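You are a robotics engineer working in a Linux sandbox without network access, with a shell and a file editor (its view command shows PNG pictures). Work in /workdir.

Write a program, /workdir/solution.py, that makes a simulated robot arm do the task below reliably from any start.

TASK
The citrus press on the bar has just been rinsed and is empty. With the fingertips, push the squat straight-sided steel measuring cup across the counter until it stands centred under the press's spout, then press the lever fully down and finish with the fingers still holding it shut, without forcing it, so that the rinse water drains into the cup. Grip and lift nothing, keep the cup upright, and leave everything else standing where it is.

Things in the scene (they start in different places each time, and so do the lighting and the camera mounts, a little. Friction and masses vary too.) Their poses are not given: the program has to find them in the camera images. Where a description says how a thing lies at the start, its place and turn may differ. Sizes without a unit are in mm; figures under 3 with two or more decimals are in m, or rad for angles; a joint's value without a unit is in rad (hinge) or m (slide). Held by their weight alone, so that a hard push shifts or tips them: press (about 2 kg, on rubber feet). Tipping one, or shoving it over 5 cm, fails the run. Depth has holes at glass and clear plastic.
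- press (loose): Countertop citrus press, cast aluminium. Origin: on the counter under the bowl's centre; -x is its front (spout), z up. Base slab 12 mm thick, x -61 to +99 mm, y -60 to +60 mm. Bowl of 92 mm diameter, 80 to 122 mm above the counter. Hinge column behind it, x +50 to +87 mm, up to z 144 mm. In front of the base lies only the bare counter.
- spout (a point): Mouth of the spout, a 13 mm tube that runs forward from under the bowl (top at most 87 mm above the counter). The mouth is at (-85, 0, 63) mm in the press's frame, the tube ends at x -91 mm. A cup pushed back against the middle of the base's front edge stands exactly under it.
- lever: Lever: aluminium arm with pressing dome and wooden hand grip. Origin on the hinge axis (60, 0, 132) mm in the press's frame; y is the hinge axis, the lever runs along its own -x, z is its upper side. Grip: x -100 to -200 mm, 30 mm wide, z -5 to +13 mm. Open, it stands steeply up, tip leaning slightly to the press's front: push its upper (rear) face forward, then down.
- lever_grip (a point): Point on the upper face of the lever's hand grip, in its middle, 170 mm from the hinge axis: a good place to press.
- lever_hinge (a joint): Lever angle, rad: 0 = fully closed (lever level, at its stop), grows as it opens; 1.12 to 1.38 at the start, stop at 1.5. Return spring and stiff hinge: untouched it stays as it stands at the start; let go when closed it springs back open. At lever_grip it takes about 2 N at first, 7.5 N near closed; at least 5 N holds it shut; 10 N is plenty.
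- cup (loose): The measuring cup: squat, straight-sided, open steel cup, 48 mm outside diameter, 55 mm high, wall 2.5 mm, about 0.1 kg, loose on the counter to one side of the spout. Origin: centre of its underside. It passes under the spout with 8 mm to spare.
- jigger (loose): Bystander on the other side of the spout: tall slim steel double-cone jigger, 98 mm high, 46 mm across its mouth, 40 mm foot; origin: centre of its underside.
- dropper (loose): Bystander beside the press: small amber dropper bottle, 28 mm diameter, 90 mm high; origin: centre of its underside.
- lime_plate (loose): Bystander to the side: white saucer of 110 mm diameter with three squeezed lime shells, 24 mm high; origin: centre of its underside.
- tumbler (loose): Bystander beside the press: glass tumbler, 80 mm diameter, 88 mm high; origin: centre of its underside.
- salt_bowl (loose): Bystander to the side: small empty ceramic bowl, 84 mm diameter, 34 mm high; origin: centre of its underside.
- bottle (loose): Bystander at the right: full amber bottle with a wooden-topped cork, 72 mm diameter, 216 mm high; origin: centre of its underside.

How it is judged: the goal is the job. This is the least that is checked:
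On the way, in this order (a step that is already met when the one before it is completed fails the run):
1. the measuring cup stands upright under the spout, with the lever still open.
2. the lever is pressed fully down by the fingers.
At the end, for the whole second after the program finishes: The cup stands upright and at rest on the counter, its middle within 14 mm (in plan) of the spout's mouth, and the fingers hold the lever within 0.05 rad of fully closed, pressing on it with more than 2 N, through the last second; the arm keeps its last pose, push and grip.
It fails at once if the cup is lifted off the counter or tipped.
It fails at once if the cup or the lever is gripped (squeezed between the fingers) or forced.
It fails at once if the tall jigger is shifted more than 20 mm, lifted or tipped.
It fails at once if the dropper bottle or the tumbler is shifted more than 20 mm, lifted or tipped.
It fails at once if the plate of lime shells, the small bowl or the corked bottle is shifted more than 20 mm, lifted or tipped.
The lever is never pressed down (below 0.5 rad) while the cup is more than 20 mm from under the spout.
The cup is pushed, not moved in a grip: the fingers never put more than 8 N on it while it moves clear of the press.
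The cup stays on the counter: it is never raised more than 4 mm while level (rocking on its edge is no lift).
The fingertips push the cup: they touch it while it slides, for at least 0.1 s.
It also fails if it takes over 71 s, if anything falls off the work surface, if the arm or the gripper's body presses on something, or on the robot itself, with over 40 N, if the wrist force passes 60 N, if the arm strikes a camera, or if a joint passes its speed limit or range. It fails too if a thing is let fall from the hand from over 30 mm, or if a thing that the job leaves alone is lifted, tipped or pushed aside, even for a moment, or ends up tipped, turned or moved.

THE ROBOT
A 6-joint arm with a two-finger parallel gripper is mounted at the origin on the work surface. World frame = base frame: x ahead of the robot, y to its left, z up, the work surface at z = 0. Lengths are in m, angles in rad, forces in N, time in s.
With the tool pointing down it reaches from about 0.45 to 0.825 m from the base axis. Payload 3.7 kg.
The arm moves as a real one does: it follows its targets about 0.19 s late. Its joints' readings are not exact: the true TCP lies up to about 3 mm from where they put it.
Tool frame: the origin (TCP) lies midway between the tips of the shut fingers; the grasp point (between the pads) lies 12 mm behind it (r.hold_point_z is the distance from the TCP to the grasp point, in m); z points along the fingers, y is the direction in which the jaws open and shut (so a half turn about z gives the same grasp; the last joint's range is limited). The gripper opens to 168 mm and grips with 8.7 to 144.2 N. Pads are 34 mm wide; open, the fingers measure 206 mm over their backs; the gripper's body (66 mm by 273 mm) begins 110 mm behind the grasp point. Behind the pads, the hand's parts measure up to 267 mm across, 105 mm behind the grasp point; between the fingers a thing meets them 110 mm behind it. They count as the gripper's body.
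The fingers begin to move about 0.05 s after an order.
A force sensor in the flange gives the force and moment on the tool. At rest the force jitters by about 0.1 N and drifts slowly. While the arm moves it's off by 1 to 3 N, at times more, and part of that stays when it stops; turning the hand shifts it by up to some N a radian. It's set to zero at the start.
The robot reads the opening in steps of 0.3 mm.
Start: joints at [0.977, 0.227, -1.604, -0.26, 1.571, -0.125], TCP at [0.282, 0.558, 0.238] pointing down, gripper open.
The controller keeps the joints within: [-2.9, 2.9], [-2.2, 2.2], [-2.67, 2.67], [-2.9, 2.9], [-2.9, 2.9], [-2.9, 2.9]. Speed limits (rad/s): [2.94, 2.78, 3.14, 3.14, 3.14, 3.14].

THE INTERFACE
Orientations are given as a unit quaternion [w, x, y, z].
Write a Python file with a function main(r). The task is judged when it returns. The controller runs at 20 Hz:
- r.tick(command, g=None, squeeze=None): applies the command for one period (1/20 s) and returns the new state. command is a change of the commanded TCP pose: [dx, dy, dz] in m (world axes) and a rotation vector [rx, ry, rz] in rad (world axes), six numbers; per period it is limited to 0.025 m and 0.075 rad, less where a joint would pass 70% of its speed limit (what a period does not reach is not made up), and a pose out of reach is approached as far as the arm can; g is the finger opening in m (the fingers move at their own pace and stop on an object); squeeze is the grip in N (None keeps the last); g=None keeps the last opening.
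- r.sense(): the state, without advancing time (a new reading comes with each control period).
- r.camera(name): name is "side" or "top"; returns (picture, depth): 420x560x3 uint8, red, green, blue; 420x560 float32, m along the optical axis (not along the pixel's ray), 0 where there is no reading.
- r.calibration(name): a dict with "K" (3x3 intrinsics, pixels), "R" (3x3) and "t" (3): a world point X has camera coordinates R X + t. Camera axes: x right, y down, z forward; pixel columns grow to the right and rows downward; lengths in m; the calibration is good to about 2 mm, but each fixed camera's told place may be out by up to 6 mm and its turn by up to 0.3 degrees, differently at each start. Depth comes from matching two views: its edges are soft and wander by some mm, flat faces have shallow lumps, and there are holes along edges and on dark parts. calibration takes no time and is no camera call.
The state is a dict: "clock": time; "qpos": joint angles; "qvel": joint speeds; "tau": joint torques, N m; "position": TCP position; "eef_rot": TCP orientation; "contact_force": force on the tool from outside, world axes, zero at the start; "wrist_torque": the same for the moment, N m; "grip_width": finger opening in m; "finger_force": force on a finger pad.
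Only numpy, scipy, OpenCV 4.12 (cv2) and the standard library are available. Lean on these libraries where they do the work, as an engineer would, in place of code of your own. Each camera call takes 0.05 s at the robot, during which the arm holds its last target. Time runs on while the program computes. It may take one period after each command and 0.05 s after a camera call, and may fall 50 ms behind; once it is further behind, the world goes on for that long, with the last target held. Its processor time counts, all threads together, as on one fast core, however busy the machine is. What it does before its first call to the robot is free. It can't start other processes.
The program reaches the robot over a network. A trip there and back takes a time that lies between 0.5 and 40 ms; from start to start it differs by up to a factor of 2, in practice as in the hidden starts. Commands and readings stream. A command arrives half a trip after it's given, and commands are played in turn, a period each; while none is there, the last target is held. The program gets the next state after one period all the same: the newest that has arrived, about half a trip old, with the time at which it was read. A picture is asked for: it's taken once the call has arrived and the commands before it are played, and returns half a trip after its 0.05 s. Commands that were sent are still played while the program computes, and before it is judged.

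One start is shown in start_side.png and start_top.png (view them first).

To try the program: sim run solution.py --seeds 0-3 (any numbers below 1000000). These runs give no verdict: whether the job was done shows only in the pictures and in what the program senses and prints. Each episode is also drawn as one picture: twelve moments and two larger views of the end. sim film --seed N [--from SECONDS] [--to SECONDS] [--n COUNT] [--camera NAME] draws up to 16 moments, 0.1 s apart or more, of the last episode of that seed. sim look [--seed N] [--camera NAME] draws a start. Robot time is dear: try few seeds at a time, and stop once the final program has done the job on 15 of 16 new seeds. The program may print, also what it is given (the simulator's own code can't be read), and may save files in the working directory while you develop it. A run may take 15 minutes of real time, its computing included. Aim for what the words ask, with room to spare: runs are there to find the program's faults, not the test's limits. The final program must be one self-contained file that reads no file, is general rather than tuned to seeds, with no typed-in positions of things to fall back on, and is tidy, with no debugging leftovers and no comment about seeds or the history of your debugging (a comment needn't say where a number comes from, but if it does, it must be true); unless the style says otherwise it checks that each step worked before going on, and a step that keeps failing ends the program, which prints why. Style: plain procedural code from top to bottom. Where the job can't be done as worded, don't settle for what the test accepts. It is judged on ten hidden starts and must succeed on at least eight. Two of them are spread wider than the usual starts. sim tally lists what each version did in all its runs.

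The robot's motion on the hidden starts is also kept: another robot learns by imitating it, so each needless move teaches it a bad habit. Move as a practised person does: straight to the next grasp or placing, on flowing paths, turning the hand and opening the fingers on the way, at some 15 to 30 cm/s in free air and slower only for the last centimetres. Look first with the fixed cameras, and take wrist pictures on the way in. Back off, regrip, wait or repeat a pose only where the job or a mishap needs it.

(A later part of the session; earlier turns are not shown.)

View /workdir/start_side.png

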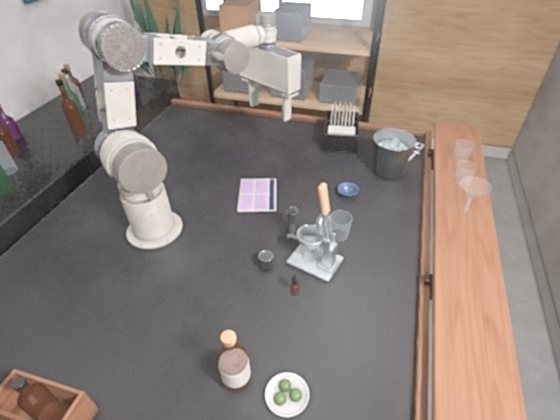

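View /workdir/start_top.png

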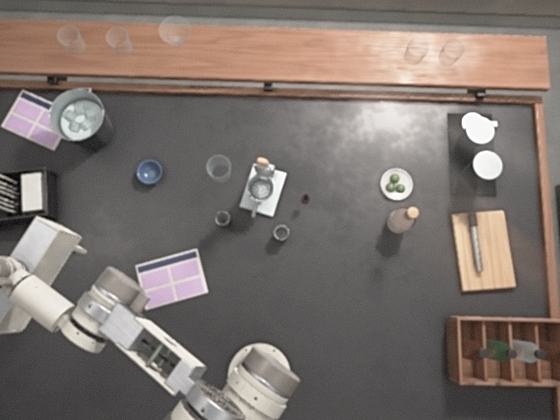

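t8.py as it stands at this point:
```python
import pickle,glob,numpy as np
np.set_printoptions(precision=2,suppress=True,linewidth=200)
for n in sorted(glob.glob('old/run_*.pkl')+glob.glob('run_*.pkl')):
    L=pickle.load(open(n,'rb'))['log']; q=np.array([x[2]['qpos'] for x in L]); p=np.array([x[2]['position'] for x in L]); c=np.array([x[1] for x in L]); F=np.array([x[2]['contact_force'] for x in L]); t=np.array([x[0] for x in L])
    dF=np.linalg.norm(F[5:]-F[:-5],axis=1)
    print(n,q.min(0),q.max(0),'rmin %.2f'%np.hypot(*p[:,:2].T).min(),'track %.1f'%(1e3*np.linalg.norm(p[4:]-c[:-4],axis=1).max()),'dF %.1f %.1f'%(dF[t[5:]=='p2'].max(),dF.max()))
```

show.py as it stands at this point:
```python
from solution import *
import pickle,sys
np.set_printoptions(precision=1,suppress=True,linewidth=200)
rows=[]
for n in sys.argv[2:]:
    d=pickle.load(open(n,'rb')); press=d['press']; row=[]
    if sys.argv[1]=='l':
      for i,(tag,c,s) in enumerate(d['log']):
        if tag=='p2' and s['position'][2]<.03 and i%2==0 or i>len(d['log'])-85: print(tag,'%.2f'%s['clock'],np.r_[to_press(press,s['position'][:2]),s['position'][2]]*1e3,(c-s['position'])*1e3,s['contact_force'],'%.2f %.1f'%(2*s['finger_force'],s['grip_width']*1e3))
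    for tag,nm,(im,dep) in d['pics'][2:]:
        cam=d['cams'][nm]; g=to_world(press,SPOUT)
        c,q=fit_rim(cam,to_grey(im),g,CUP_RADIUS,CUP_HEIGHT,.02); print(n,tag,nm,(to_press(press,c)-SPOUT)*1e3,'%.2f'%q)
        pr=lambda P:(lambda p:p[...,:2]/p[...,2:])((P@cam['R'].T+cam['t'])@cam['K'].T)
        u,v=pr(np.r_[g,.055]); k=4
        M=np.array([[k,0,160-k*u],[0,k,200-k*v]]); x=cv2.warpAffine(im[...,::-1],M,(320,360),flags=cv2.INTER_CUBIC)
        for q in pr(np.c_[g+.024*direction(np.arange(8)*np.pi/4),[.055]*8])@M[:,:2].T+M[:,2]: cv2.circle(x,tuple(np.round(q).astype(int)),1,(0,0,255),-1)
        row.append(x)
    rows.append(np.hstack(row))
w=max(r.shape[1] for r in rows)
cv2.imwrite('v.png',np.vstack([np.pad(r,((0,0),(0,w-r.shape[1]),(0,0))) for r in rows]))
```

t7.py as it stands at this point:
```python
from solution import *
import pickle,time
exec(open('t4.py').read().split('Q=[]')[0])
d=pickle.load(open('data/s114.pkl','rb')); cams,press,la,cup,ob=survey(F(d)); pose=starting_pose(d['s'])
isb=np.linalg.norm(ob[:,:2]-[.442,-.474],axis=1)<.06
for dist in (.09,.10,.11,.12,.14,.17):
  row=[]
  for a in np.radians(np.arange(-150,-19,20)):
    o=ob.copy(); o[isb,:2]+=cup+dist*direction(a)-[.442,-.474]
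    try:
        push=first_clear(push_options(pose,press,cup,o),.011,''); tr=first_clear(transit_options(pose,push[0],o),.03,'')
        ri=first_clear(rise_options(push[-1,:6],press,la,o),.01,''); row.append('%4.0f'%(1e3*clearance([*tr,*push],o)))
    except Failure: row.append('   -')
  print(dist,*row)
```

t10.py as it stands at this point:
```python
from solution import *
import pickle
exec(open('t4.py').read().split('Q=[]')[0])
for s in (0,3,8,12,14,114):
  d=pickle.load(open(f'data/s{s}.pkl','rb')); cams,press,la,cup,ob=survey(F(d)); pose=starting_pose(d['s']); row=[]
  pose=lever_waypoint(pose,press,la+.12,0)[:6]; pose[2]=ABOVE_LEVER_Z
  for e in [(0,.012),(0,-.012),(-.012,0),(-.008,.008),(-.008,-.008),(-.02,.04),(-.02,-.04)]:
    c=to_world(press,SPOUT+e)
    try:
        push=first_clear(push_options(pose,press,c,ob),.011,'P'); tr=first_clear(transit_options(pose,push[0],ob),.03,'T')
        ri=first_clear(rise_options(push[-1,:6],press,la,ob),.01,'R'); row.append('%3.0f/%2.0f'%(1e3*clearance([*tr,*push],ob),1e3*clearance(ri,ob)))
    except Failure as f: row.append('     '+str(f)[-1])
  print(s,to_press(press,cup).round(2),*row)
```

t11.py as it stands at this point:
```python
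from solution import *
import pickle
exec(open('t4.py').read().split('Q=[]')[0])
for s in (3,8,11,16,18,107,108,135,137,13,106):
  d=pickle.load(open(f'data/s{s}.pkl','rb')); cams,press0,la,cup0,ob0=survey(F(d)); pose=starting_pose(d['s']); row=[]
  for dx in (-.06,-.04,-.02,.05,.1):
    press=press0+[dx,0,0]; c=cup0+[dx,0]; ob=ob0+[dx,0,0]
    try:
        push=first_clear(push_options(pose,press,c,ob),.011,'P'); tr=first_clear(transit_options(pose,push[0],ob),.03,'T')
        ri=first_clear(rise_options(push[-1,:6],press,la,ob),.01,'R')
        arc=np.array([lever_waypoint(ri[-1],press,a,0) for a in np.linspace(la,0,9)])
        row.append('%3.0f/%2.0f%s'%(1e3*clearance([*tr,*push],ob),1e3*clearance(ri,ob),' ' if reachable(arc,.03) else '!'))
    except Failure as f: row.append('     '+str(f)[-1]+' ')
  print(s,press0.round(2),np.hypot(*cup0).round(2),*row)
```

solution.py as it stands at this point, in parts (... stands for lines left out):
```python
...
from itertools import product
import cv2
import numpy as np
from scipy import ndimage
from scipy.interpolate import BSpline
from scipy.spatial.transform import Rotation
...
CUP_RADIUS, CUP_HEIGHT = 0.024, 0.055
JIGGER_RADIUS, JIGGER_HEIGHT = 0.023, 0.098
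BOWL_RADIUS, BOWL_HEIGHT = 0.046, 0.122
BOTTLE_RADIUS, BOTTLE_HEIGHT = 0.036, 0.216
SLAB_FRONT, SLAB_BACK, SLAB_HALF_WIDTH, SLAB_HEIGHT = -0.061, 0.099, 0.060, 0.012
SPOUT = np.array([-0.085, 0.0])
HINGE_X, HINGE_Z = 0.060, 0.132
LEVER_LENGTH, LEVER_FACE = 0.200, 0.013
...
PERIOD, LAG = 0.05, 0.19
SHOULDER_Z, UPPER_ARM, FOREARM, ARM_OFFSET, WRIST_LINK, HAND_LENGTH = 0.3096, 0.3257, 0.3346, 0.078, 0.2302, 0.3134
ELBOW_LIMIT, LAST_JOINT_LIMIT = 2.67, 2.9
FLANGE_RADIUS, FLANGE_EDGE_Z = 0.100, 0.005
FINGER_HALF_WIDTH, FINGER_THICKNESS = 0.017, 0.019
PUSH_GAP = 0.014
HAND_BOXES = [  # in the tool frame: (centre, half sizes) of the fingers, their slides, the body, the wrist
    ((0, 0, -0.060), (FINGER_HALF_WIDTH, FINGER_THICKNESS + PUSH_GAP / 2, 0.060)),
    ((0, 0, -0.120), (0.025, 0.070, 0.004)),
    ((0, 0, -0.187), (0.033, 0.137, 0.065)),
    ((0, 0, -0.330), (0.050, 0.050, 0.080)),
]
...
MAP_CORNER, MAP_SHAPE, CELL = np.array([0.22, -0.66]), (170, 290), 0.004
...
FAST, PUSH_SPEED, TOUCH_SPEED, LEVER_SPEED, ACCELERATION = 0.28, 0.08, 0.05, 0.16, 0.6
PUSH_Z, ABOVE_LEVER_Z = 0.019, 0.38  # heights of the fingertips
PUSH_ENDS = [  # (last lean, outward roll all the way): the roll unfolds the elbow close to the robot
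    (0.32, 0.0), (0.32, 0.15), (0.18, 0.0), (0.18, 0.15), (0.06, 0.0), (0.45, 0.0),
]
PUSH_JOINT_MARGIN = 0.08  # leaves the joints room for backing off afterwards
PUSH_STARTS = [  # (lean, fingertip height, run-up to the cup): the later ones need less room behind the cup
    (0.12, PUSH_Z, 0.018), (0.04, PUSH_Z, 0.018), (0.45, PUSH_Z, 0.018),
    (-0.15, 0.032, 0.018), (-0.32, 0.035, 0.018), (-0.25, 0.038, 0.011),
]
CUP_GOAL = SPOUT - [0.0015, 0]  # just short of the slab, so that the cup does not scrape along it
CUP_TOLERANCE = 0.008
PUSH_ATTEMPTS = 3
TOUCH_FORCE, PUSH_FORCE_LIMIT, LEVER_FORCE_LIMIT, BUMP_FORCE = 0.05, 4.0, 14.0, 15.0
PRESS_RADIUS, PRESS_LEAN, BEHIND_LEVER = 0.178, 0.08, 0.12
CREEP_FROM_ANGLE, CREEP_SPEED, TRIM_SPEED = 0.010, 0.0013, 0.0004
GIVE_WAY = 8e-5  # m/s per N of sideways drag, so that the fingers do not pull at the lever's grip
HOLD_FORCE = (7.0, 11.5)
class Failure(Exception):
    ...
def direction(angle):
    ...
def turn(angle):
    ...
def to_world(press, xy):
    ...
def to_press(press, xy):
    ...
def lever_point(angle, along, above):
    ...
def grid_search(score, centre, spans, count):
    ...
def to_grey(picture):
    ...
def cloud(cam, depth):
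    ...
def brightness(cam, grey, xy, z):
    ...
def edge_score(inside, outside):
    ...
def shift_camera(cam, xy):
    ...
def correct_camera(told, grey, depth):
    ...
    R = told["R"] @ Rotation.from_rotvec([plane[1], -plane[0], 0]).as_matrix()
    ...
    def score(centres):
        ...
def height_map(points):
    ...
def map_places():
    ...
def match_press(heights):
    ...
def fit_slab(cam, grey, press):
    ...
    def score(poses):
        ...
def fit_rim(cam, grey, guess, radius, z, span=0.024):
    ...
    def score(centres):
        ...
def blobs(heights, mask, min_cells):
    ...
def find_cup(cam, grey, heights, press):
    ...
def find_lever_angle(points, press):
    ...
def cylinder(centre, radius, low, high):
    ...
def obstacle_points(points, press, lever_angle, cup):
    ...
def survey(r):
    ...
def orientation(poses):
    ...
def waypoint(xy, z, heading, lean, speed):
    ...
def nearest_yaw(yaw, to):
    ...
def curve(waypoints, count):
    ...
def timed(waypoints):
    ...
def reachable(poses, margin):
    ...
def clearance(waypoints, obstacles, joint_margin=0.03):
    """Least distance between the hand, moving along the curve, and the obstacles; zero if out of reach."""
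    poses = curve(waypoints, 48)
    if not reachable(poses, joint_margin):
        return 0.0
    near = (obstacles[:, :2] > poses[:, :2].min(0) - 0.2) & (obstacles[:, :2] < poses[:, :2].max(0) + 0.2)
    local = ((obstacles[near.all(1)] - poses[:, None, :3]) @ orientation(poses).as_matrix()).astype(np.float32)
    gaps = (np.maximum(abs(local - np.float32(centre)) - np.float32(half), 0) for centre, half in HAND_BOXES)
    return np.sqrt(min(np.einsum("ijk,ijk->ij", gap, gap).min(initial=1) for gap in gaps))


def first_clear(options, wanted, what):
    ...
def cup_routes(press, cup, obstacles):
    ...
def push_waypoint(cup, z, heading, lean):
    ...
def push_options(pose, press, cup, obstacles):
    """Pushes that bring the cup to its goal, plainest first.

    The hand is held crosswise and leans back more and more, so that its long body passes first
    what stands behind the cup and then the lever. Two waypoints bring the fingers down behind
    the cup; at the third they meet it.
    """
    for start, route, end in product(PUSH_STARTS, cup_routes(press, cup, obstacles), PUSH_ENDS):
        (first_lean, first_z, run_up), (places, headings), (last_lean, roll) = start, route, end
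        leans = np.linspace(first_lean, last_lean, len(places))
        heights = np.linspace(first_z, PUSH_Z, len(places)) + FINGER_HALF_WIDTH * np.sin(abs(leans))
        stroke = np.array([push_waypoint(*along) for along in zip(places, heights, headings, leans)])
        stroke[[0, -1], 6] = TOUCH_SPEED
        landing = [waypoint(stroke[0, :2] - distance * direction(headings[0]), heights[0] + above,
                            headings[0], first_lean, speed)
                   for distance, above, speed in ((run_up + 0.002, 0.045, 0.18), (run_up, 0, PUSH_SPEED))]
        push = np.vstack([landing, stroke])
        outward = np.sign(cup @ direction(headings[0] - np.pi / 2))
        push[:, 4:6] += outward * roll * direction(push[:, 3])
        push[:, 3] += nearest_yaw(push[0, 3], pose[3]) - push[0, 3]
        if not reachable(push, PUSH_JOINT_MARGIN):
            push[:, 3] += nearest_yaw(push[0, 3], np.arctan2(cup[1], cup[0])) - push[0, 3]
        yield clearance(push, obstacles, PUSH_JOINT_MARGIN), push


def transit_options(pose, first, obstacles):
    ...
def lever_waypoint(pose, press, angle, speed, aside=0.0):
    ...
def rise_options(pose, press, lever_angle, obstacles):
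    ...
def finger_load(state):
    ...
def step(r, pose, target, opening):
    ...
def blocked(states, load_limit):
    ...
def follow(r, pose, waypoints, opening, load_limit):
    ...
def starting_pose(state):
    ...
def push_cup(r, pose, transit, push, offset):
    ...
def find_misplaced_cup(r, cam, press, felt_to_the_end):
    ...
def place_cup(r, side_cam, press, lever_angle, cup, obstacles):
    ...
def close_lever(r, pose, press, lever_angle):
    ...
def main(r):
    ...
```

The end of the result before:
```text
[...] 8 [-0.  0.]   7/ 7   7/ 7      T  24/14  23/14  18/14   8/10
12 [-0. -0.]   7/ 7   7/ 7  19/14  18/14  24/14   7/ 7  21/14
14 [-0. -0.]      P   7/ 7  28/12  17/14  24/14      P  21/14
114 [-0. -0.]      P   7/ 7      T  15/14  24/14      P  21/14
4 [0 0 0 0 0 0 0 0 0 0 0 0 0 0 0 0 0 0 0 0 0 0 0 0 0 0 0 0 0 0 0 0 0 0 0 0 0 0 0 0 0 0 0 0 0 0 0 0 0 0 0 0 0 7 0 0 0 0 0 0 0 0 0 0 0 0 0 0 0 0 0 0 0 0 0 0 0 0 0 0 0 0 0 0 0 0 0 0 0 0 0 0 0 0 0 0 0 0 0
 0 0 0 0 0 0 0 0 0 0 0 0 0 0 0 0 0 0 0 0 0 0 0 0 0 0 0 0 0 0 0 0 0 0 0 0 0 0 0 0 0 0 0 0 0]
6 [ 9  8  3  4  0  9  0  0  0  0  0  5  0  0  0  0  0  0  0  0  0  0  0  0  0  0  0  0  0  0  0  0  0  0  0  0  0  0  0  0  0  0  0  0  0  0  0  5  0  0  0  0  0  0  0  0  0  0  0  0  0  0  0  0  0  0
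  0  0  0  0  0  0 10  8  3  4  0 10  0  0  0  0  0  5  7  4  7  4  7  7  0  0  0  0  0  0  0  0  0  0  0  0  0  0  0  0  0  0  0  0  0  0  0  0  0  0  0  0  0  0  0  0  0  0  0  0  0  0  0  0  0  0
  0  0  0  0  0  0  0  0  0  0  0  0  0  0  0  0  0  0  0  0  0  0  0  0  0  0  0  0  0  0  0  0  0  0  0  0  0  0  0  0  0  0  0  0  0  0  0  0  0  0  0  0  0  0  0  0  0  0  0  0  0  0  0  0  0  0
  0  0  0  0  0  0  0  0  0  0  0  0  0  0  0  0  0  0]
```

```bash
cd /workdir; rm -f run_*.pkl; for k in "2 -0.001 -0.013" "22 0 0.013" "20 -0.012 0"; do set -- $k; cat solution.py dev_main.py > dev.py; cat >> dev.py <<E
_po=push_options; G=CUP_GOAL.copy(); N=[]
def push_options(*a):
    CUP_GOAL[:]=G+([$2,$3] if not N else 0); N.append(1)
    o=first_clear(_po(*a),.011,'x'); CUP_GOAL[:]=G
    return [(1,o)]
E
sim run dev.py --seeds $1; done; python3 t8.py | tail -3;  python3 show.py n run_*.pkl
```

View /workdir/v.png

```text
seed 2: ran (23.02 s, 0.22 s of it while the program computed)
  peaks (forces smoothed over 0.04 s; joint_speed as a share of its limit): {'wrist_N': 11.73, 'joint_speed': 0.34}
  printed:
    The cup stands 13.7 mm from under the spout.
    The cup stands 1.6 mm from under the spout.
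    The lever is held at its stop with 11.0 N.
    run_643_34.pkl yaw -9 cup [-118. -104.] push peak 0.28 lever peak 11.0 end 11.0 z 147.4 [-3.3  3.  11. ]
seed 2 drawn, picture: /workdir/pics/film_81_2.png
1 run
seed 22: ran (22.81 s, 0.23 s of it while the program computed)
  peaks (forces smoothed over 0.04 s; joint_speed as a share of its limit): {'wrist_N': 11.9, 'joint_speed': 0.32}
  printed:
    The cup stands 14.0 mm from under the spout.
    The cup stands 1.8 mm from under the spout.
    The lever is held at its stop with 11.2 N.
    run_626_-39.pkl yaw -12 cup [-122. -103.] push peak 0.33 lever peak 11.3 end 11.2 z 147.4 [-3.8 -0.3 11.1]
seed 22 drawn, picture: /workdir/pics/film_82_22.png
1 run
seed 20: ran (11.92 s, 0.21 s of it while the program computed)
  peaks (forces smoothed over 0.04 s; joint_speed as a share of its limit): {'wrist_N': 1.73, 'joint_speed': 0.27}
  printed:
    The cup stands 14.7 mm from under the spout.
    Stopped: there is no room to reach behind the cup.
    run_596_31.pkl yaw 13 cup [-124. -101.] push peak 0.43 lever peak 0.4 end 0.0 z 380.5 [-4.2 -2.4 -0.5]
seed 20 drawn, picture: /workdir/pics/film_83_20.png
1 run
run_596_31.pkl [-0.52 -0.42 -2.25 -0.96  1.57 -2.07] [ 0.98  0.36 -1.25  0.04  1.86 -0.13] rmin 0.43 track 8.1 dF 4.5 4.5
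run_626_-39.pkl [-0.59 -0.43 -2.47 -1.2   1.25 -1.66] [ 0.98  0.47 -1.13  0.05  1.89 -0.13] rmin 0.41 track 7.0 dF 5.8 11.3
run_643_34.pkl [-0.45 -0.32 -2.41 -1.23  1.56 -1.56] [ 0.98  0.44 -1.01  0.09  1.89 -0.13] rmin 0.43 track 9.1 dF 4.6 8.6
run_596_31.pkl p2 side [-14.7   0.5] 0.51
run_596_31.pkl p3 side [-14.4   0.1] 0.52
run_626_-39.pkl p2 side [-3.7 13.5] 0.42
run_626_-39.pkl p3 side [-1.7  0.5] 0.46
run_626_-39.pkl p4 side [-1.4  0.9] 0.48
run_643_34.pkl p2 side [ -5.4 -12.5] 0.57
run_643_34.pkl p3 side [-1.6 -0.2] 0.55
run_643_34.pkl p4 side [-2.2  1.3] 0.69
```

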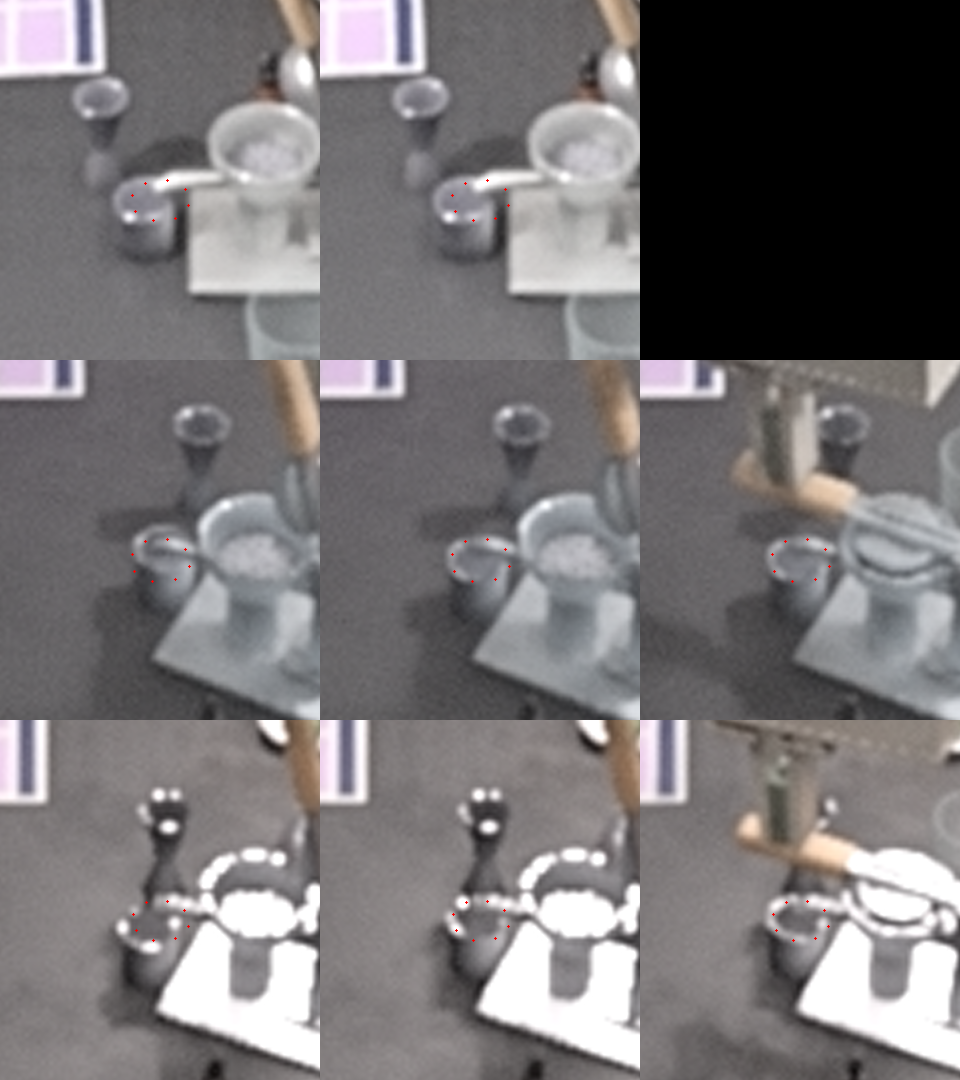

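```bash
cd /workdir; python3 - <<'E'
s=open('solution.py').read()
s=s.replace('''        yield clearance(push, obstacles, PUSH_JOINT_MARGIN), push
''','''        descent = push[0] + [0, 0, 0.1, 0, 0, 0, 0]
        yield clearance([descent, *push], obstacles, PUSH_JOINT_MARGIN), push
''').replace("poses = curve(waypoints, 48)","poses = curve(waypoints, 56)")
open('solution.py','w').write(s)
E
OMP_NUM_THREADS=1 python3 t4.py | sed 's/Q .*bowl//' | grep -v "bow -\?0 z0 0.021 lean 0.12 0.32"; python3 t7.py; python3 t10.py; python3 t11.py
rm -f run_*.pkl; for k in "20 -0.012 0"; do set -- $k; cat solution.py dev_main.py > dev.py; cat >> dev.py <<E
_po=push_options; G=CUP_GOAL.copy(); N=[]
def push_options(*a):
    CUP_GOAL[:]=G+([$2,$3] if not N else 0); N.append(1)
    o=first_clear(_po(*a),.011,'x'); CUP_GOAL[:]=G
    return [(1,o)]
E
sim run dev.py --seeds $1; done; cat solution.py
```

```text
8 [508. 240.  35.] 1.35 [-126.   99.]  3.7 bow 0 z0 0.021 lean 0.19 0.35 yaw 147 [ 17. 117.  14.] z0.12 0.01
18 [601. 104. -11.] 1.40 [-135. -118.]  1.7 bow -0 z0 0.021 lean 0.19 0.35 yaw 57 [17. 96. 14.] z0.12 0.01
107 [559. -61.   2.] 1.29 [-135.   97.]  2.5 bow 0 z0 0.021 lean 0.19 0.35 yaw 119 [ 19. 121.  14.] z0.12 0.01
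114 [ 530. -207.    9.] 1.32 [-138. -120.]  2.6 bow 0 z0 0.042 lean 0.25 0.32 yaw 76 [15. 15. 14.] z0.32 0.84
119 [586.   5. -19.] 1.33 [-106. -125.]  0.9 bow -0 z0 0.021 lean 0.12 0.45 yaw 62 [11. 74. 11.] z0.12 0.03
120 [ 590. -190.  -17.] 1.30 [-117. -129.]  1.6 bow -62 z0 0.021 lean 0.12 0.32 yaw 91 [19. 29. 14.] z0.12 0.15
121 [576. -34.  18.] 1.27 [-114.   99.]  2.0 bow 0 z0 0.021 lean 0.19 0.35 yaw 123 [ 14. 105.  14.] z0.12 0.01
131 [610. -33.  -9.] 1.19 [-104.  125.]  0.4 bow 33 z0 0.021 lean 0.12 0.32 yaw 72 [ 21. 106.  14.] z0.12 0.03
0.09    -    -    -    -    -    -    -
0.1    -    -    -    -    -    -    -
0.11    -    -    -    -    -    -    -
0.12    5    9   10    6    7   10    -
0.14   16   16   17   15   11   14    7
0.17   12   15   20   17   14   18   15
0 [-0.  0.]   7/ 7      P  28/12  24/14      P  21/14      P
3 [-0.  0.]   7/ 7   7/ 7  28/15  24/14  15/14  21/14      P
8 [-0.  0.]   7/ 7   7/ 7      T  24/14  23/14  18/14   8/10
12 [-0. -0.]   7/ 7   7/ 7  19/14  19/14  24/14   7/ 7  21/14
14 [-0. -0.]      P   7/ 7  28/12  17/14  24/14      P  21/14
114 [-0. -0.]      P   7/ 7      T  15/14  24/14      P  21/14
3 [ 1. -0.  0.] 0.49  17/14   17/14   17/14   19/14   19/14 
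8 [1. 0. 1.] 0.43  17/14   17/14   17/14   20/14   20/14 
11 [ 1. -0. -0.] 0.48  16/14   16/14   16/14   16/14   16/14 
16 [1. 0. 0.] 0.43  12/12   12/12   13/13   13/13   13/13 
18 [ 1.  0. -0.] 0.45  17/14   21/13   17/14   20/14   20/14 
107 [ 1. -0.  0.] 0.42  10/10   16/14   19/14   22/14   22/14 
108 [ 1. -0. -0.] 0.44  19/14   19/14   19/14   22/14   22/14 
135 [ 1. -0.  0.] 0.51  17/14   17/14   17/14   17/14   17/14 
137 [ 1. -0. -0.] 0.44  17/14   17/14   17/14   20/14   20/14 
13 [ 1.  0. -1.] 0.68  12/12   12/12   12/12   12/12   12/12 
106 [ 1. -0.  0.] 0.59  22/14   22/14   22/14   22/14       R 
seed 20: ran (11.92 s, 0.21 s of it while the program computed)
  peaks (forces smoothed over 0.04 s; joint_speed as a share of its limit): {'wrist_N': 1.73, 'joint_speed': 0.27}
  printed:
    The cup stands 14.7 mm from under the spout.
    Stopped: there is no room to reach behind the cup.
    run_596_31.pkl yaw 13 cup [-124. -101.] push peak 0.43 lever peak 0.4 end 0.0 z 380.5 [-4.2 -2.4 -0.5]
seed 20 drawn, picture: /workdir/pics/film_84_20.png
1 run
"""Push the measuring cup under the citrus press's spout, then press the lever and hold it shut.

The fingertips push the cup slightly parted, which keeps it centred but is far too narrow to grip it,
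and press the lever shut together. Lengths are in m, angles in rad, forces in N.
A press pose is (x, y, yaw). A hand pose is (x, y, z, yaw, tilt about world x, tilt about world y),
with the jaws along the world y axis at zero yaw. A waypoint is a hand pose followed by a speed.
"""
from itertools import product

import cv2
import numpy as np
from scipy import ndimage
from scipy.interpolate import BSpline
from scipy.spatial.transform import Rotation

# Things
CUP_RADIUS, CUP_HEIGHT = 0.024, 0.055
JIGGER_RADIUS, JIGGER_HEIGHT = 0.023, 0.098
BOWL_RADIUS, BOWL_HEIGHT = 0.046, 0.122
BOTTLE_RADIUS, BOTTLE_HEIGHT = 0.036, 0.216
SLAB_FRONT, SLAB_BACK, SLAB_HALF_WIDTH, SLAB_HEIGHT = -0.061, 0.099, 0.060, 0.012
SPOUT = np.array([-0.085, 0.0])
HINGE_X, HINGE_Z = 0.060, 0.132
LEVER_LENGTH, LEVER_FACE = 0.200, 0.013

# Robot
PERIOD, LAG = 0.05, 0.19
SHOULDER_Z, UPPER_ARM, FOREARM, ARM_OFFSET, WRIST_LINK, HAND_LENGTH = 0.3096, 0.3257, 0.3346, 0.078, 0.2302, 0.3134
ELBOW_LIMIT, LAST_JOINT_LIMIT = 2.67, 2.9
FLANGE_RADIUS, FLANGE_EDGE_Z = 0.100, 0.005
FINGER_HALF_WIDTH, FINGER_THICKNESS = 0.017, 0.019
PUSH_GAP = 0.014
HAND_BOXES = [  # in the tool frame: (centre, half sizes) of the fingers, their slides, the body, the wrist
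    ((0, 0, -0.060), (FINGER_HALF_WIDTH, FINGER_THICKNESS + PUSH_GAP / 2, 0.060)),
    ((0, 0, -0.120), (0.025, 0.070, 0.004)),
    ((0, 0, -0.187), (0.033, 0.137, 0.065)),
    ((0, 0, -0.330), (0.050, 0.050, 0.080)),
]

# Height map of the counter within reach
MAP_CORNER, MAP_SHAPE, CELL = np.array([0.22, -0.66]), (170, 290), 0.004

# Motion
FAST, PUSH_SPEED, TOUCH_SPEED, LEVER_SPEED, ACCELERATION = 0.28, 0.08, 0.05, 0.16, 0.6
PUSH_Z, ABOVE_LEVER_Z = 0.019, 0.38  # heights of the fingertips
PUSH_ENDS = [  # (last lean, outward roll all the way): the roll unfolds the elbow close to the robot
    (0.32, 0.0), (0.32, 0.15), (0.18, 0.0), (0.18, 0.15), (0.06, 0.0), (0.45, 0.0),
]
PUSH_JOINT_MARGIN = 0.08  # leaves the joints room for backing off afterwards
PUSH_STARTS = [  # (lean, fingertip height, run-up to the cup): the later ones need less room behind the cup
    (0.12, PUSH_Z, 0.018), (0.04, PUSH_Z, 0.018), (0.45, PUSH_Z, 0.018),
    (-0.15, 0.032, 0.018), (-0.32, 0.035, 0.018), (-0.25, 0.038, 0.011),
]
CUP_GOAL = SPOUT - [0.0015, 0]  # just short of the slab, so that the cup does not scrape along it
CUP_TOLERANCE = 0.008
PUSH_ATTEMPTS = 3
TOUCH_FORCE, PUSH_FORCE_LIMIT, LEVER_FORCE_LIMIT, BUMP_FORCE = 0.05, 4.0, 14.0, 15.0
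PRESS_RADIUS, PRESS_LEAN, BEHIND_LEVER = 0.178, 0.08, 0.12
CREEP_FROM_ANGLE, CREEP_SPEED, TRIM_SPEED = 0.010, 0.0013, 0.0004
GIVE_WAY = 8e-5  # m/s per N of sideways drag, so that the fingers do not pull at the lever's grip
HOLD_FORCE = (7.0, 11.5)


class Failure(Exception):
    """A step did not work; the message says why."""


# ---------------------------------------------------------------- geometry

def direction(angle):
    return np.stack([np.cos(angle), np.sin(angle)], -1)


def turn(angle):
    return np.array([[np.cos(angle), -np.sin(angle)], [np.sin(angle), np.cos(angle)]])


def to_world(press, xy):
    return press[:2] + np.asarray(xy) @ turn(press[2]).T


def to_press(press, xy):
    return (np.asarray(xy) - press[:2]) @ turn(press[2])


def lever_point(angle, along, above):
    """(x, z) in the press's frame of a point given in the lever's frame."""
    c, s = np.cos(angle), np.sin(angle)
    return HINGE_X - along * c + above * s, HINGE_Z + along * s + above * c


def grid_search(score, centre, spans, count):
    axes = [np.linspace(-span, span, count) for span in spans]
    tries = centre + np.stack(np.meshgrid(*axes), -1).reshape(-1, len(spans))
    scores = score(tries)
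    return tries[scores.argmax()], scores.max()


# ---------------------------------------------------------------- cameras

def to_grey(picture):
    return cv2.cvtColor(picture, cv2.COLOR_RGB2GRAY).astype(np.float32)


def cloud(cam, depth):
    v, u = np.nonzero(depth)
    rays = np.c_[u, v, np.ones(len(u))] @ np.linalg.inv(cam["K"]).T
    return (rays * (depth[v, u] * cam["depth_scale"])[:, None] - cam["t"]) @ cam["R"]


def brightness(cam, grey, xy, z):
    """Grey values at which the camera sees an (n, m, 2) array of places at height z."""
    points = np.concatenate([xy, np.full(xy.shape[:-1] + (1,), z)], -1)
    pixels = (points @ cam["R"].T + cam["t"]) @ cam["K"].T
    return cv2.remap(grey, (pixels[..., :2] / pixels[..., 2:]).astype(np.float32), None, cv2.INTER_CUBIC)


def edge_score(inside, outside):
    """How well each row of samples follows an edge that is brighter on its inside."""
    step = inside - outside
    return (step / np.sqrt(abs(step) + 10)).mean(1)


def shift_camera(cam, xy):
    """The camera moved so that everything it sees moves by xy."""
    return {**cam, "t": cam["t"] - cam["R"] @ np.r_[xy, 0]}


def correct_camera(told, grey, depth):
    """Correct a calibration: the counter is level at z = 0 and the robot's flange is at the origin."""
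    points = cloud({**told, "depth_scale": 1.0}, depth)[::3]
    points = points[(abs(points - [0.42, 0, 0]) < [0.42, 0.65, 0.035]).all(1)]
    design = np.c_[points[:, :2], np.ones(len(points))]
    flat = np.ones(len(points), bool)
    for band in (0.015, 0.009, 0.008, 0.008):
        plane = np.linalg.lstsq(design[flat], points[flat, 2], rcond=None)[0]
        flat = abs(design @ plane - points[:, 2]) < band
    eye = -told["R"].T @ told["t"]
    seen_height = eye[2] - plane @ [eye[0], eye[1], 1]
    eye[2] = (eye[2] + seen_height) / 2  # the told height and the depth scale are about equally uncertain
    R = told["R"] @ Rotation.from_rotvec([plane[1], -plane[0], 0]).as_matrix()
    cam = {"K": told["K"], "R": R, "t": -R @ eye, "depth_scale": eye[2] / seen_height}

    overhead = np.hypot(*eye[:2]) < eye[2] / 2  # from overhead the shoulder hides more of the flange
    spokes = direction(np.arctan2(eye[1], eye[0]) + np.linspace(-1, 1, 60) * (1.4 if overhead else 1.9))

    def score(centres):
        return edge_score(*(brightness(cam, grey, centres[:, None] + spokes * (FLANGE_RADIUS + d), FLANGE_EDGE_Z)
                            for d in (-0.003, 0.003)))

    centre, _ = grid_search(score, np.zeros(2), (0.016, 0.016), 17)
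    centre, quality = grid_search(score, centre, (0.002, 0.002), 11)
    return shift_camera(cam, -centre) if quality > 4 else cam


# ---------------------------------------------------------------- finding things

def height_map(points):
    cells = np.round((points[:, :2] - MAP_CORNER) / CELL).astype(int)
    inside = ((cells >= 0) & (cells < MAP_SHAPE)).all(1)
    heights = np.zeros(MAP_SHAPE, np.float32)
    np.maximum.at(heights, tuple(cells[inside].T), points[inside, 2])
    return cv2.morphologyEx(heights, cv2.MORPH_CLOSE, np.ones((3, 3)))


def map_places():
    return np.stack(np.indices(MAP_SHAPE), -1) * CELL + MAP_CORNER


def match_press(heights):
    """Rough press pose, from matching its height profile against the map."""
    half = 28
    grid = np.stack(np.mgrid[-half:half + 1, -half:half + 1], -1) * CELL
    clipped = np.minimum(heights, 0.14)
    best, press = 0, None
    for yaw in np.radians(np.arange(-78, 79, 6)):
        x, y = np.moveaxis(grid @ turn(yaw), -1, 0)
        model = np.zeros(x.shape, np.float32)
        model[(x > SLAB_FRONT) & (x < SLAB_BACK) & (abs(y) < SLAB_HALF_WIDTH)] = SLAB_HEIGHT
        model[(x > -0.091) & (x < 0) & (abs(y) < 0.008)] = 0.075
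        model[np.hypot(x, y) < BOWL_RADIUS] = 0.115
        model[(x > 0.02) & (x < 0.087) & (abs(y) < 0.025)] = 0.14
        _, score, _, (j, i) = cv2.minMaxLoc(cv2.matchTemplate(clipped, model, cv2.TM_CCOEFF_NORMED))
        if score > best:
            best, press = score, np.r_[MAP_CORNER + np.array([i + half, j + half]) * CELL, yaw]
    if best < 0.6:
        raise Failure("nothing on the counter has the shape of the press")
    return press


def fit_slab(cam, grey, press):
    """Refine the press pose on the outline of its bright base slab."""
    along, across = np.linspace(SLAB_FRONT + 0.004, SLAB_BACK - 0.004, 30), np.linspace(0.016, 0.056, 10)
    edges = ([(x + 1j * side * SLAB_HALF_WIDTH, 1j * side) for side in (-1, 1) for x in along]
             + [(SLAB_FRONT + 1j * side * y, -1) for side in (-1, 1) for y in across]
             + [(SLAB_BACK + 1j * side * y, 1) for side in (-1, 1) for y in across[4:]])
    outline, outward = np.array(edges).T

    def score(poses):
        samples = []
        for d in (-0.0025, 0.0025):
            w = poses[:, :1] + 1j * poses[:, 1:2] + np.exp(1j * poses[:, 2:]) * (outline + d * outward)
            samples.append(brightness(cam, grey, np.stack([w.real, w.imag], -1), 0.75 * SLAB_HEIGHT))
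        return edge_score(*samples)

    for spans, count in (((0.014, 0.014, 0.24), 13), ((0.003, 0.003, 0.04), 7), ((0.001, 0.001, 0.012), 7)):
        press, quality = grid_search(score, press, spans, count)
    if quality < 2.5:
        raise Failure("the outline of the press's base cannot be made out")
    return press


def fit_rim(cam, grey, guess, radius, z, span=0.024):
    """Centre of the thin bright rim of a vessel near guess, and the fit's quality (up to 1)."""
    spokes = direction(np.linspace(0, 2 * np.pi, 40, endpoint=False))

    def score(centres):
        inner, rim, outer = (brightness(cam, grey, centres[:, None] + spokes * (radius - 0.00125 + d), z)
                             for d in (-0.004, 0, 0.004))
        return np.tanh((2 * rim - inner - outer) / 50).mean(1)

    centre, _ = grid_search(score, guess, (span, span), round(span / 0.001) + 1)
    return grid_search(score, centre, (0.002, 0.002), 11)


def blobs(heights, mask, min_cells):
    """(centre, height) of each connected patch of the mask."""
    labels, count = ndimage.label(mask, np.ones((3, 3)))
    places = map_places()
    patches = (labels == k for k in range(1, count + 1))
    return [(places[p].mean(0), np.percentile(heights[p], 90)) for p in patches if p.sum() >= min_cells]


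def find_cup(cam, grey, heights, press):
    """Of the things in front of the press that are too low for the jigger, the one with the cup's rim."""
    x, y = np.moveaxis(to_press(press, map_places()), -1, 0)
    on_press = (x > SLAB_FRONT - 0.002) & (abs(y) < SLAB_HALF_WIDTH + 0.005) | (x > -0.105) & (abs(y) < 0.02)
    in_front = (x > -0.30) & (x < -0.02) & (abs(y) < 0.28) & ~on_press
    fits = [fit_rim(cam, grey, centre, CUP_RADIUS, CUP_HEIGHT)
            for centre, height in blobs(heights, in_front & (heights > 0.022), 60) if height < 0.072]
    cup, quality = max(fits, key=lambda fit: fit[1], default=(None, 0))
    if quality < 0.25:
        raise Failure("the measuring cup cannot be found in front of the press")
    return cup


def find_lever_angle(points, press):
    x, y = to_press(press, points[:, :2]).T
    forward, up = HINGE_X - x, points[:, 2] - HINGE_Z
    reach = np.hypot(forward, up)
    on_grip = (abs(y) < 0.02) & (reach > 0.11) & (reach < LEVER_LENGTH) & (up > 0.05)
    if on_grip.sum() < 10:
        raise Failure("the lever is not seen standing open")
    return np.median(np.arctan2(up, forward)[on_grip]) - 0.025  # the grip's middle lies above the lever's axis


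def cylinder(centre, radius, low, high):
    ring = centre + radius * direction(np.linspace(0, 2 * np.pi, 24, endpoint=False))
    return np.vstack([np.c_[ring, np.full(len(ring), z)] for z in np.linspace(low, high, 5)])


def obstacle_points(points, press, lever_angle, cup):
    """Points that the hand must keep clear of: a model of the press, and whatever else stands around."""
    steps = np.linspace(0, 1, 12)
    slab = [(SLAB_FRONT + (SLAB_BACK - SLAB_FRONT) * a, SLAB_HALF_WIDTH * (2 * b - 1), SLAB_HEIGHT)
            for a in steps for b in steps]
    spout = [(-0.091 + 0.045 * a, y, z) for a in steps for y in (-0.007, 0.007) for z in (0.063, 0.087)]
    lever = []
    for along in steps * LEVER_LENGTH:
        half_width, underside = (0.04, -0.03) if 0.02 < along < 0.10 else (0.015, -0.005)  # dome, or arm and grip
        for above in (underside, LEVER_FACE):
            x, z = lever_point(lever_angle, along, above)
            lever += [(x, y, z) for y in (-half_width, 0, half_width)]
< truncated lines 313-384 >
...riod, from rest to rest within the speeds and the acceleration."""
    path = curve(waypoints, 400)
    moves = np.diff(path[:, :6], axis=0) * [1, 1, 1, 0.25, 0.25, 0.25]
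    lengths = np.linalg.norm(moves, axis=1) + 1e-9
    bend = np.linalg.norm(np.diff(moves / lengths[:, None], axis=0), axis=1) / lengths[1:] + 1e-9
    limit = np.r_[0, np.minimum(path[1:-1, 6] ** 2, ACCELERATION / bend), 0]
    gain = 2 * ACCELERATION * np.r_[0, np.cumsum(lengths)]
    speed = np.sqrt(np.minimum(gain + np.minimum.accumulate(limit - gain),
                               np.minimum.accumulate((limit + gain)[::-1])[::-1] - gain).clip(0))
    times = np.r_[0, np.cumsum(2 * lengths / (speed[1:] + speed[:-1]))]
    ticks = np.linspace(0, times[-1], int(times[-1] / PERIOD) + 2)[1:]
    return np.stack([np.interp(ticks, times, column) for column in path[:, :6].T], -1)


def reachable(poses, margin):
    """Whether the elbow and the last joint, the two that run out of range, can follow these poses."""
    x_axis, y_axis, z_axis = np.moveaxis(orientation(poses).as_matrix(), -1, 0)
    wrist = poses[:, :3] - HAND_LENGTH * z_axis
    swing = np.arctan2(wrist[:, 1], wrist[:, 0]) - np.arcsin(ARM_OFFSET / np.hypot(*wrist[:, :2].T).clip(ARM_OFFSET))
    across = np.c_[direction(swing + np.pi / 2), np.zeros(len(poses))]
    link = np.cross(z_axis, across)
    link /= np.linalg.norm(link, axis=1, keepdims=True)
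    span = np.linalg.norm(wrist - WRIST_LINK * link - ARM_OFFSET * across - [0, 0, SHOULDER_Z], axis=1)
    elbow = np.arccos(np.clip((span ** 2 - UPPER_ARM ** 2 - FOREARM ** 2) / (2 * UPPER_ARM * FOREARM), -1, 1))
    last = np.unwrap(np.arctan2(-(y_axis * link).sum(1), (x_axis * link).sum(1)))
    return margin < elbow.min() and elbow.max() < ELBOW_LIMIT - margin and abs(last).max() < LAST_JOINT_LIMIT - margin


def clearance(waypoints, obstacles, joint_margin=0.03):
    """Least distance between the hand, moving along the curve, and the obstacles; zero if out of reach."""
    poses = curve(waypoints, 56)
    if not reachable(poses, joint_margin):
        return 0.0
    near = (obstacles[:, :2] > poses[:, :2].min(0) - 0.2) & (obstacles[:, :2] < poses[:, :2].max(0) + 0.2)
    local = ((obstacles[near.all(1)] - poses[:, None, :3]) @ orientation(poses).as_matrix()).astype(np.float32)
    gaps = (np.maximum(abs(local - np.float32(centre)) - np.float32(half), 0) for centre, half in HAND_BOXES)
    return np.sqrt(min(np.einsum("ijk,ijk->ij", gap, gap).min(initial=1) for gap in gaps))


def first_clear(options, wanted, what):
    """The first of the (clearance, waypoints) options with the wanted clearance, or else the clearest."""
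    best = (0, None)
    for option in options:
        if option[0] >= wanted:
            return option[1]
        best = max(best, option, key=lambda o: o[0])
    if best[0] < 0.004:
        raise Failure(f"there is no room {what}")
    return best[1]


def cup_routes(press, cup, obstacles):
    """Free routes for the cup to its goal, as (places, headings): the straight one, then ever more bowed ones."""
    goal = to_world(press, CUP_GOAL)
    way = goal - cup
    low = obstacles[obstacles[:, 2] < CUP_HEIGHT, :2]
    low = low[np.linalg.norm(low - goal, axis=1) > CUP_RADIUS + 0.03]
    for bow in (0, 0.15, -0.15, 0.3, -0.3, 0.45, -0.45):
        middle = cup + way / 2 + bow * np.array([-way[1], way[0]])
        places = curve([cup, middle, goal], 8)
        clear_of_slab = to_press(press, places)[1:, 0].max() <= max(SPOUT[0], to_press(press, cup)[0])
        room = np.linalg.norm(low[:, None] - places[1:], axis=-1).min(initial=1) - CUP_RADIUS
        if clear_of_slab and room > 0.004:
            tangents = np.linspace(middle - cup, goal - middle, len(places))
            yield places, np.unwrap(np.arctan2(tangents[:, 1], tangents[:, 0]))


def push_waypoint(cup, z, heading, lean):
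    """The parted fingertips against the cup: leaning back they touch its wall low down, leaning forward its rim."""
    nest = np.sqrt(CUP_RADIUS ** 2 - (PUSH_GAP / 2) ** 2)
    behind = nest + FINGER_HALF_WIDTH * np.cos(lean) + (CUP_HEIGHT - z) * np.tan(max(-lean, 0))
    return waypoint(cup - behind * direction(heading), z, heading, lean, PUSH_SPEED)


def push_options(pose, press, cup, obstacles):
    """Pushes that bring the cup to its goal, plainest first.

    The hand is held crosswise and leans back more and more, so that its long body passes first
    what stands behind the cup and then the lever. Two waypoints bring the fingers down behind
    the cup; at the third they meet it.
    """
    for start, route, end in product(PUSH_STARTS, cup_routes(press, cup, obstacles), PUSH_ENDS):
        (first_lean, first_z, run_up), (places, headings), (last_lean, roll) = start, route, end
        leans = np.linspace(first_lean, last_lean, len(places))
        heights = np.linspace(first_z, PUSH_Z, len(places)) + FINGER_HALF_WIDTH * np.sin(abs(leans))
        stroke = np.array([push_waypoint(*along) for along in zip(places, heights, headings, leans)])
        stroke[[0, -1], 6] = TOUCH_SPEED
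        landing = [waypoint(stroke[0, :2] - distance * direction(headings[0]), heights[0] + above,
                            headings[0], first_lean, speed)
                   for distance, above, speed in ((run_up + 0.002, 0.045, 0.18), (run_up, 0, PUSH_SPEED))]
        push = np.vstack([landing, stroke])
        outward = np.sign(cup @ direction(headings[0] - np.pi / 2))
        push[:, 4:6] += outward * roll * direction(push[:, 3])
        push[:, 3] += nearest_yaw(push[0, 3], pose[3]) - push[0, 3]
        if not reachable(push, PUSH_JOINT_MARGIN):
            push[:, 3] += nearest_yaw(push[0, 3], np.arctan2(cup[1], cup[0])) - push[0, 3]
        descent = push[0] + [0, 0, 0.1, 0, 0, 0, 0]
        yield clearance([descent, *push], obstacles, PUSH_JOINT_MARGIN), push


def transit_options(pose, first, obstacles):
    """Ways from the present pose to above the first waypoint of a push, lowest first."""
    start = np.r_[pose, FAST]
    for z, share in product((0.12, 0.17, 0.22, 0.27, 0.32, ABOVE_LEVER_Z), (0.5, 0.8)):
        hover = np.r_[first[:2], z, first[3:6], FAST]
        middle = start + share * (hover - start)
        middle[2] = max(middle[2], z)
        yield clearance([start, middle, hover, first], obstacles), [start, middle, hover]


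def lever_waypoint(pose, press, angle, speed, aside=0.0):
    """Jaws along the lever, with the front edge of the fingertips on the grip's upper face at this angle."""
    x, z = lever_point(angle, PRESS_RADIUS, LEVER_FACE)
    xy = to_world(press, [x + FINGER_THICKNESS * np.cos(PRESS_LEAN), aside])
    point = waypoint(xy, z + FINGER_THICKNESS * np.sin(PRESS_LEAN), press[2], PRESS_LEAN, speed)
    point[3] = nearest_yaw(press[2] + np.pi / 2, pose[3])
    return point


def rise_options(pose, press, lever_angle, obstacles):
    """Ways from the end of a push up past the lever's side to just behind its grip, tightest first."""
    away = pose[:2] - to_world(press, CUP_GOAL)
    away /= np.linalg.norm(away)
    side = np.sign(to_press(press, pose[:2])[1])
    for width, lean_kept in product((0.06, 0.08, 0.10), (1.0, 0.4)):
        way = [np.r_[pose, 0.12],
               np.r_[pose[:2] + away * 0.012, pose[2] + 0.015, pose[3], pose[4:] * (3 + lean_kept) / 4, 0.18],
               np.r_[pose[:2] + away * (width - 0.035), pose[2] + 0.17, pose[3], pose[4:] * lean_kept, FAST],
               lever_waypoint(pose, press, lever_angle, FAST, side * width),
               lever_waypoint(pose, press, lever_angle + BEHIND_LEVER + 0.08, 0.15, side * 0.02),
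               lever_waypoint(pose, press, lever_angle + BEHIND_LEVER, 0.1)]
        yield clearance(way, obstacles), way


# ---------------------------------------------------------------- moving

def finger_load(state):
    """Force on the fingers together; the robot reports the mean of the two."""
    return 2 * state["finger_force"]


def step(r, pose, target, opening):
    turning = (orientation(target) * orientation(pose).inv()).as_rotvec()[0]
    return r.tick(np.r_[target[:3] - pose[:3], turning], g=opening, squeeze=10)


def blocked(states, load_limit):
    """Whether the fingers' load has reached its limit. A knock anywhere else on the hand ends the program."""
    if np.linalg.norm(states[-1]["contact_force"] - states[-6:][0]["contact_force"]) > BUMP_FORCE:
        raise Failure("the hand bumped into something")
    return finger_load(states[-1]) > load_limit


def follow(r, pose, waypoints, opening, load_limit):
    """Move along the waypoints, stopping early at the load limit. Returns the pose and the states on the way."""
    states = [r.sense()]
    for target in timed(waypoints):
        states.append(step(r, pose, target, opening))
        pose = target
        if blocked(states, load_limit):
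            break
    return pose, states


def starting_pose(state):
    axes = Rotation.from_quat(state["eef_rot"], scalar_first=True).as_matrix()
    return np.r_[state["position"], np.arctan2(axes[1, 0], axes[0, 0]), 0, 0]


# ---------------------------------------------------------------- the job

def push_cup(r, pose, transit, push, offset):
    """Fly in and push in one movement. Returns the pose, the offset and whether the cup was felt to the end.

    The offset leads from where the cameras see a place to where the arm finds it. The first touch
    measures it along the push, and the rest of the stroke is eased over by that much.
    """
    meeting = push[2, :2]
    ahead = (push[3, :2] - meeting) / np.linalg.norm(push[3, :2] - meeting)
    targets = timed([*transit, *push])
    states, applied, touched = [r.sense()], np.zeros(2), False
    for count in range(len(targets) + 40):
        if count >= len(targets) + 2 and np.allclose(applied, offset):
            break
        applied = applied + np.clip(offset - applied, -0.0007, 0.0007)
        target = targets[min(count, len(targets) - 1)] + np.r_[applied, 0, 0, 0, 0]
        states.append(step(r, pose, target, PUSH_GAP))
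        pose = target
        if blocked(states, PUSH_FORCE_LIMIT):
            return pose, offset, False
        if not touched and finger_load(states[-1]) > TOUCH_FORCE and states[-1]["position"][2] < CUP_HEIGHT:
            touched = True
            place = (states[-1]["position"][:2] + states[-2]["position"][:2]) / 2
            late = (place - meeting - offset) @ ahead
            if abs(late) < 0.014:
                offset = offset + late * ahead
    return pose, offset, np.median([finger_load(state) for state in states[-8:]]) > TOUCH_FORCE


def find_misplaced_cup(r, cam, press, felt_to_the_end):
    """Where the cup stands if it is not under the spout, or else None. Only the side camera can see it now."""
    picture, depth = r.camera("side")
    grey = to_grey(picture)
    spout = to_world(press, SPOUT)
    cup, quality = fit_rim(cam, grey, spout, CUP_RADIUS, CUP_HEIGHT, 0.014)
    if felt_to_the_end and quality < 0.4:
        print("The cup's rim is faint in the picture, but the fingers felt the cup all the way to the spout.")
        return None
    if quality < 0.3:
        points = cloud(cam, depth)
        cup = find_cup(cam, grey, height_map(points[points[:, 2] < BOWL_HEIGHT]), press)
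    miss = np.linalg.norm(cup - spout)
    print(f"The cup stands {miss * 1000:.1f} mm from under the spout.")
    return cup if miss > CUP_TOLERANCE else None


def place_cup(r, side_cam, press, lever_angle, cup, obstacles):
    """Push the cup under the spout and bring the fingers behind the lever. Returns the hand's pose."""
    pose, offset = starting_pose(r.sense()), np.zeros(2)
    for attempt in range(PUSH_ATTEMPTS):
        if attempt > 0:
            over_lever = np.r_[pose[:2], ABOVE_LEVER_Z, pose[3:], FAST]
            pose, _ = follow(r, pose, np.linspace(np.r_[pose, FAST], over_lever, 3), PUSH_GAP, LEVER_FORCE_LIMIT)
        push = first_clear(push_options(pose, press, cup, obstacles), 0.011, "to push the cup")
        transit = first_clear(transit_options(pose, push[0], obstacles), 0.03, "to reach behind the cup")
        pose, offset, felt_to_the_end = push_cup(r, pose, transit, push, offset)

        rise = first_clear(rise_options(pose, press, lever_angle, obstacles + np.r_[offset, 0]), 0.01,
                           "to reach behind the lever")
        pose, _ = follow(r, pose, rise, PUSH_GAP, LEVER_FORCE_LIMIT)
        if not np.allclose(pose, rise[-1][:6]):
            raise Failure("the fingers were blocked on their way to the lever")

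        cup = find_misplaced_cup(r, side_cam, press, felt_to_the_end)
        if cup is None:
            return pose
    raise Failure(f"the cup is not under the spout after {PUSH_ATTEMPTS} pushes")


def close_lever(r, pose, press, lever_angle):
    """Swing the lever down along its arc, creep onto its stop and settle there at the holding force."""
    force_zero = r.sense()["contact_force"]
    arc = [lever_waypoint(pose, press, angle, LEVER_SPEED)
           for angle in np.linspace(lever_angle + BEHIND_LEVER, CREEP_FROM_ANGLE, 20)]
    pose, states = follow(r, pose, arc, 0.0, LEVER_FORCE_LIMIT)
    state = states[-1]
    if finger_load(state) < 2:
        raise Failure("the fingers are not on the lever")

    # The spring's force grows slowly as the lever closes; at the stop, which is very stiff, it leaps.
    closed_z = lever_waypoint(pose, press, 0, 0)[2]
    loads = [finger_load(earlier) for earlier in states[-8:]]
    while loads[-1] < min(max(loads[-8:-3]) + 0.6, LEVER_FORCE_LIMIT):
        if pose[2] < closed_z - 0.012:
            raise Failure("the lever's stop is not where it should be")
        drag = np.clip((state["contact_force"] - force_zero)[:2], -8, 8)
        target = pose + PERIOD * np.r_[drag * GIVE_WAY, -CREEP_SPEED, 0, 0, 0]
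        pose, state = target, step(r, pose, target, 0.0)
        loads.append(finger_load(state))

    # The arm lags behind its target: take back the travel that is still under way, then trim the force.
    rise, steady = CREEP_SPEED * LAG, 0
    for _ in range(round(10 / PERIOD)):
        target = pose + [0, 0, rise, 0, 0, 0]
        pose, state = target, step(r, pose, target, 0.0)
        outside = finger_load(state) - np.clip(finger_load(state), *HOLD_FORCE)
        rise = np.sign(outside) * np.clip(abs(outside) / 2, 1, 4) * TRIM_SPEED * PERIOD
        steady = 0 if outside else steady + 1
        if steady == 7:
            break
    else:
        raise Failure("the force on the lever does not settle")
    if abs(state["position"][2] - closed_z) > 0.006:
        raise Failure("the lever is blocked short of closed")
    print(f"The lever is held at its stop with {finger_load(state):.1f} N.")


def main(r):
    try:
        cams, press, lever_angle, cup, obstacles = survey(r)
        pose = place_cup(r, cams["side"], press, lever_angle, cup, obstacles)
        close_lever(r, pose, press, lever_angle)
    except Failure as why:
        print(f"Stopped: {why}.")
```

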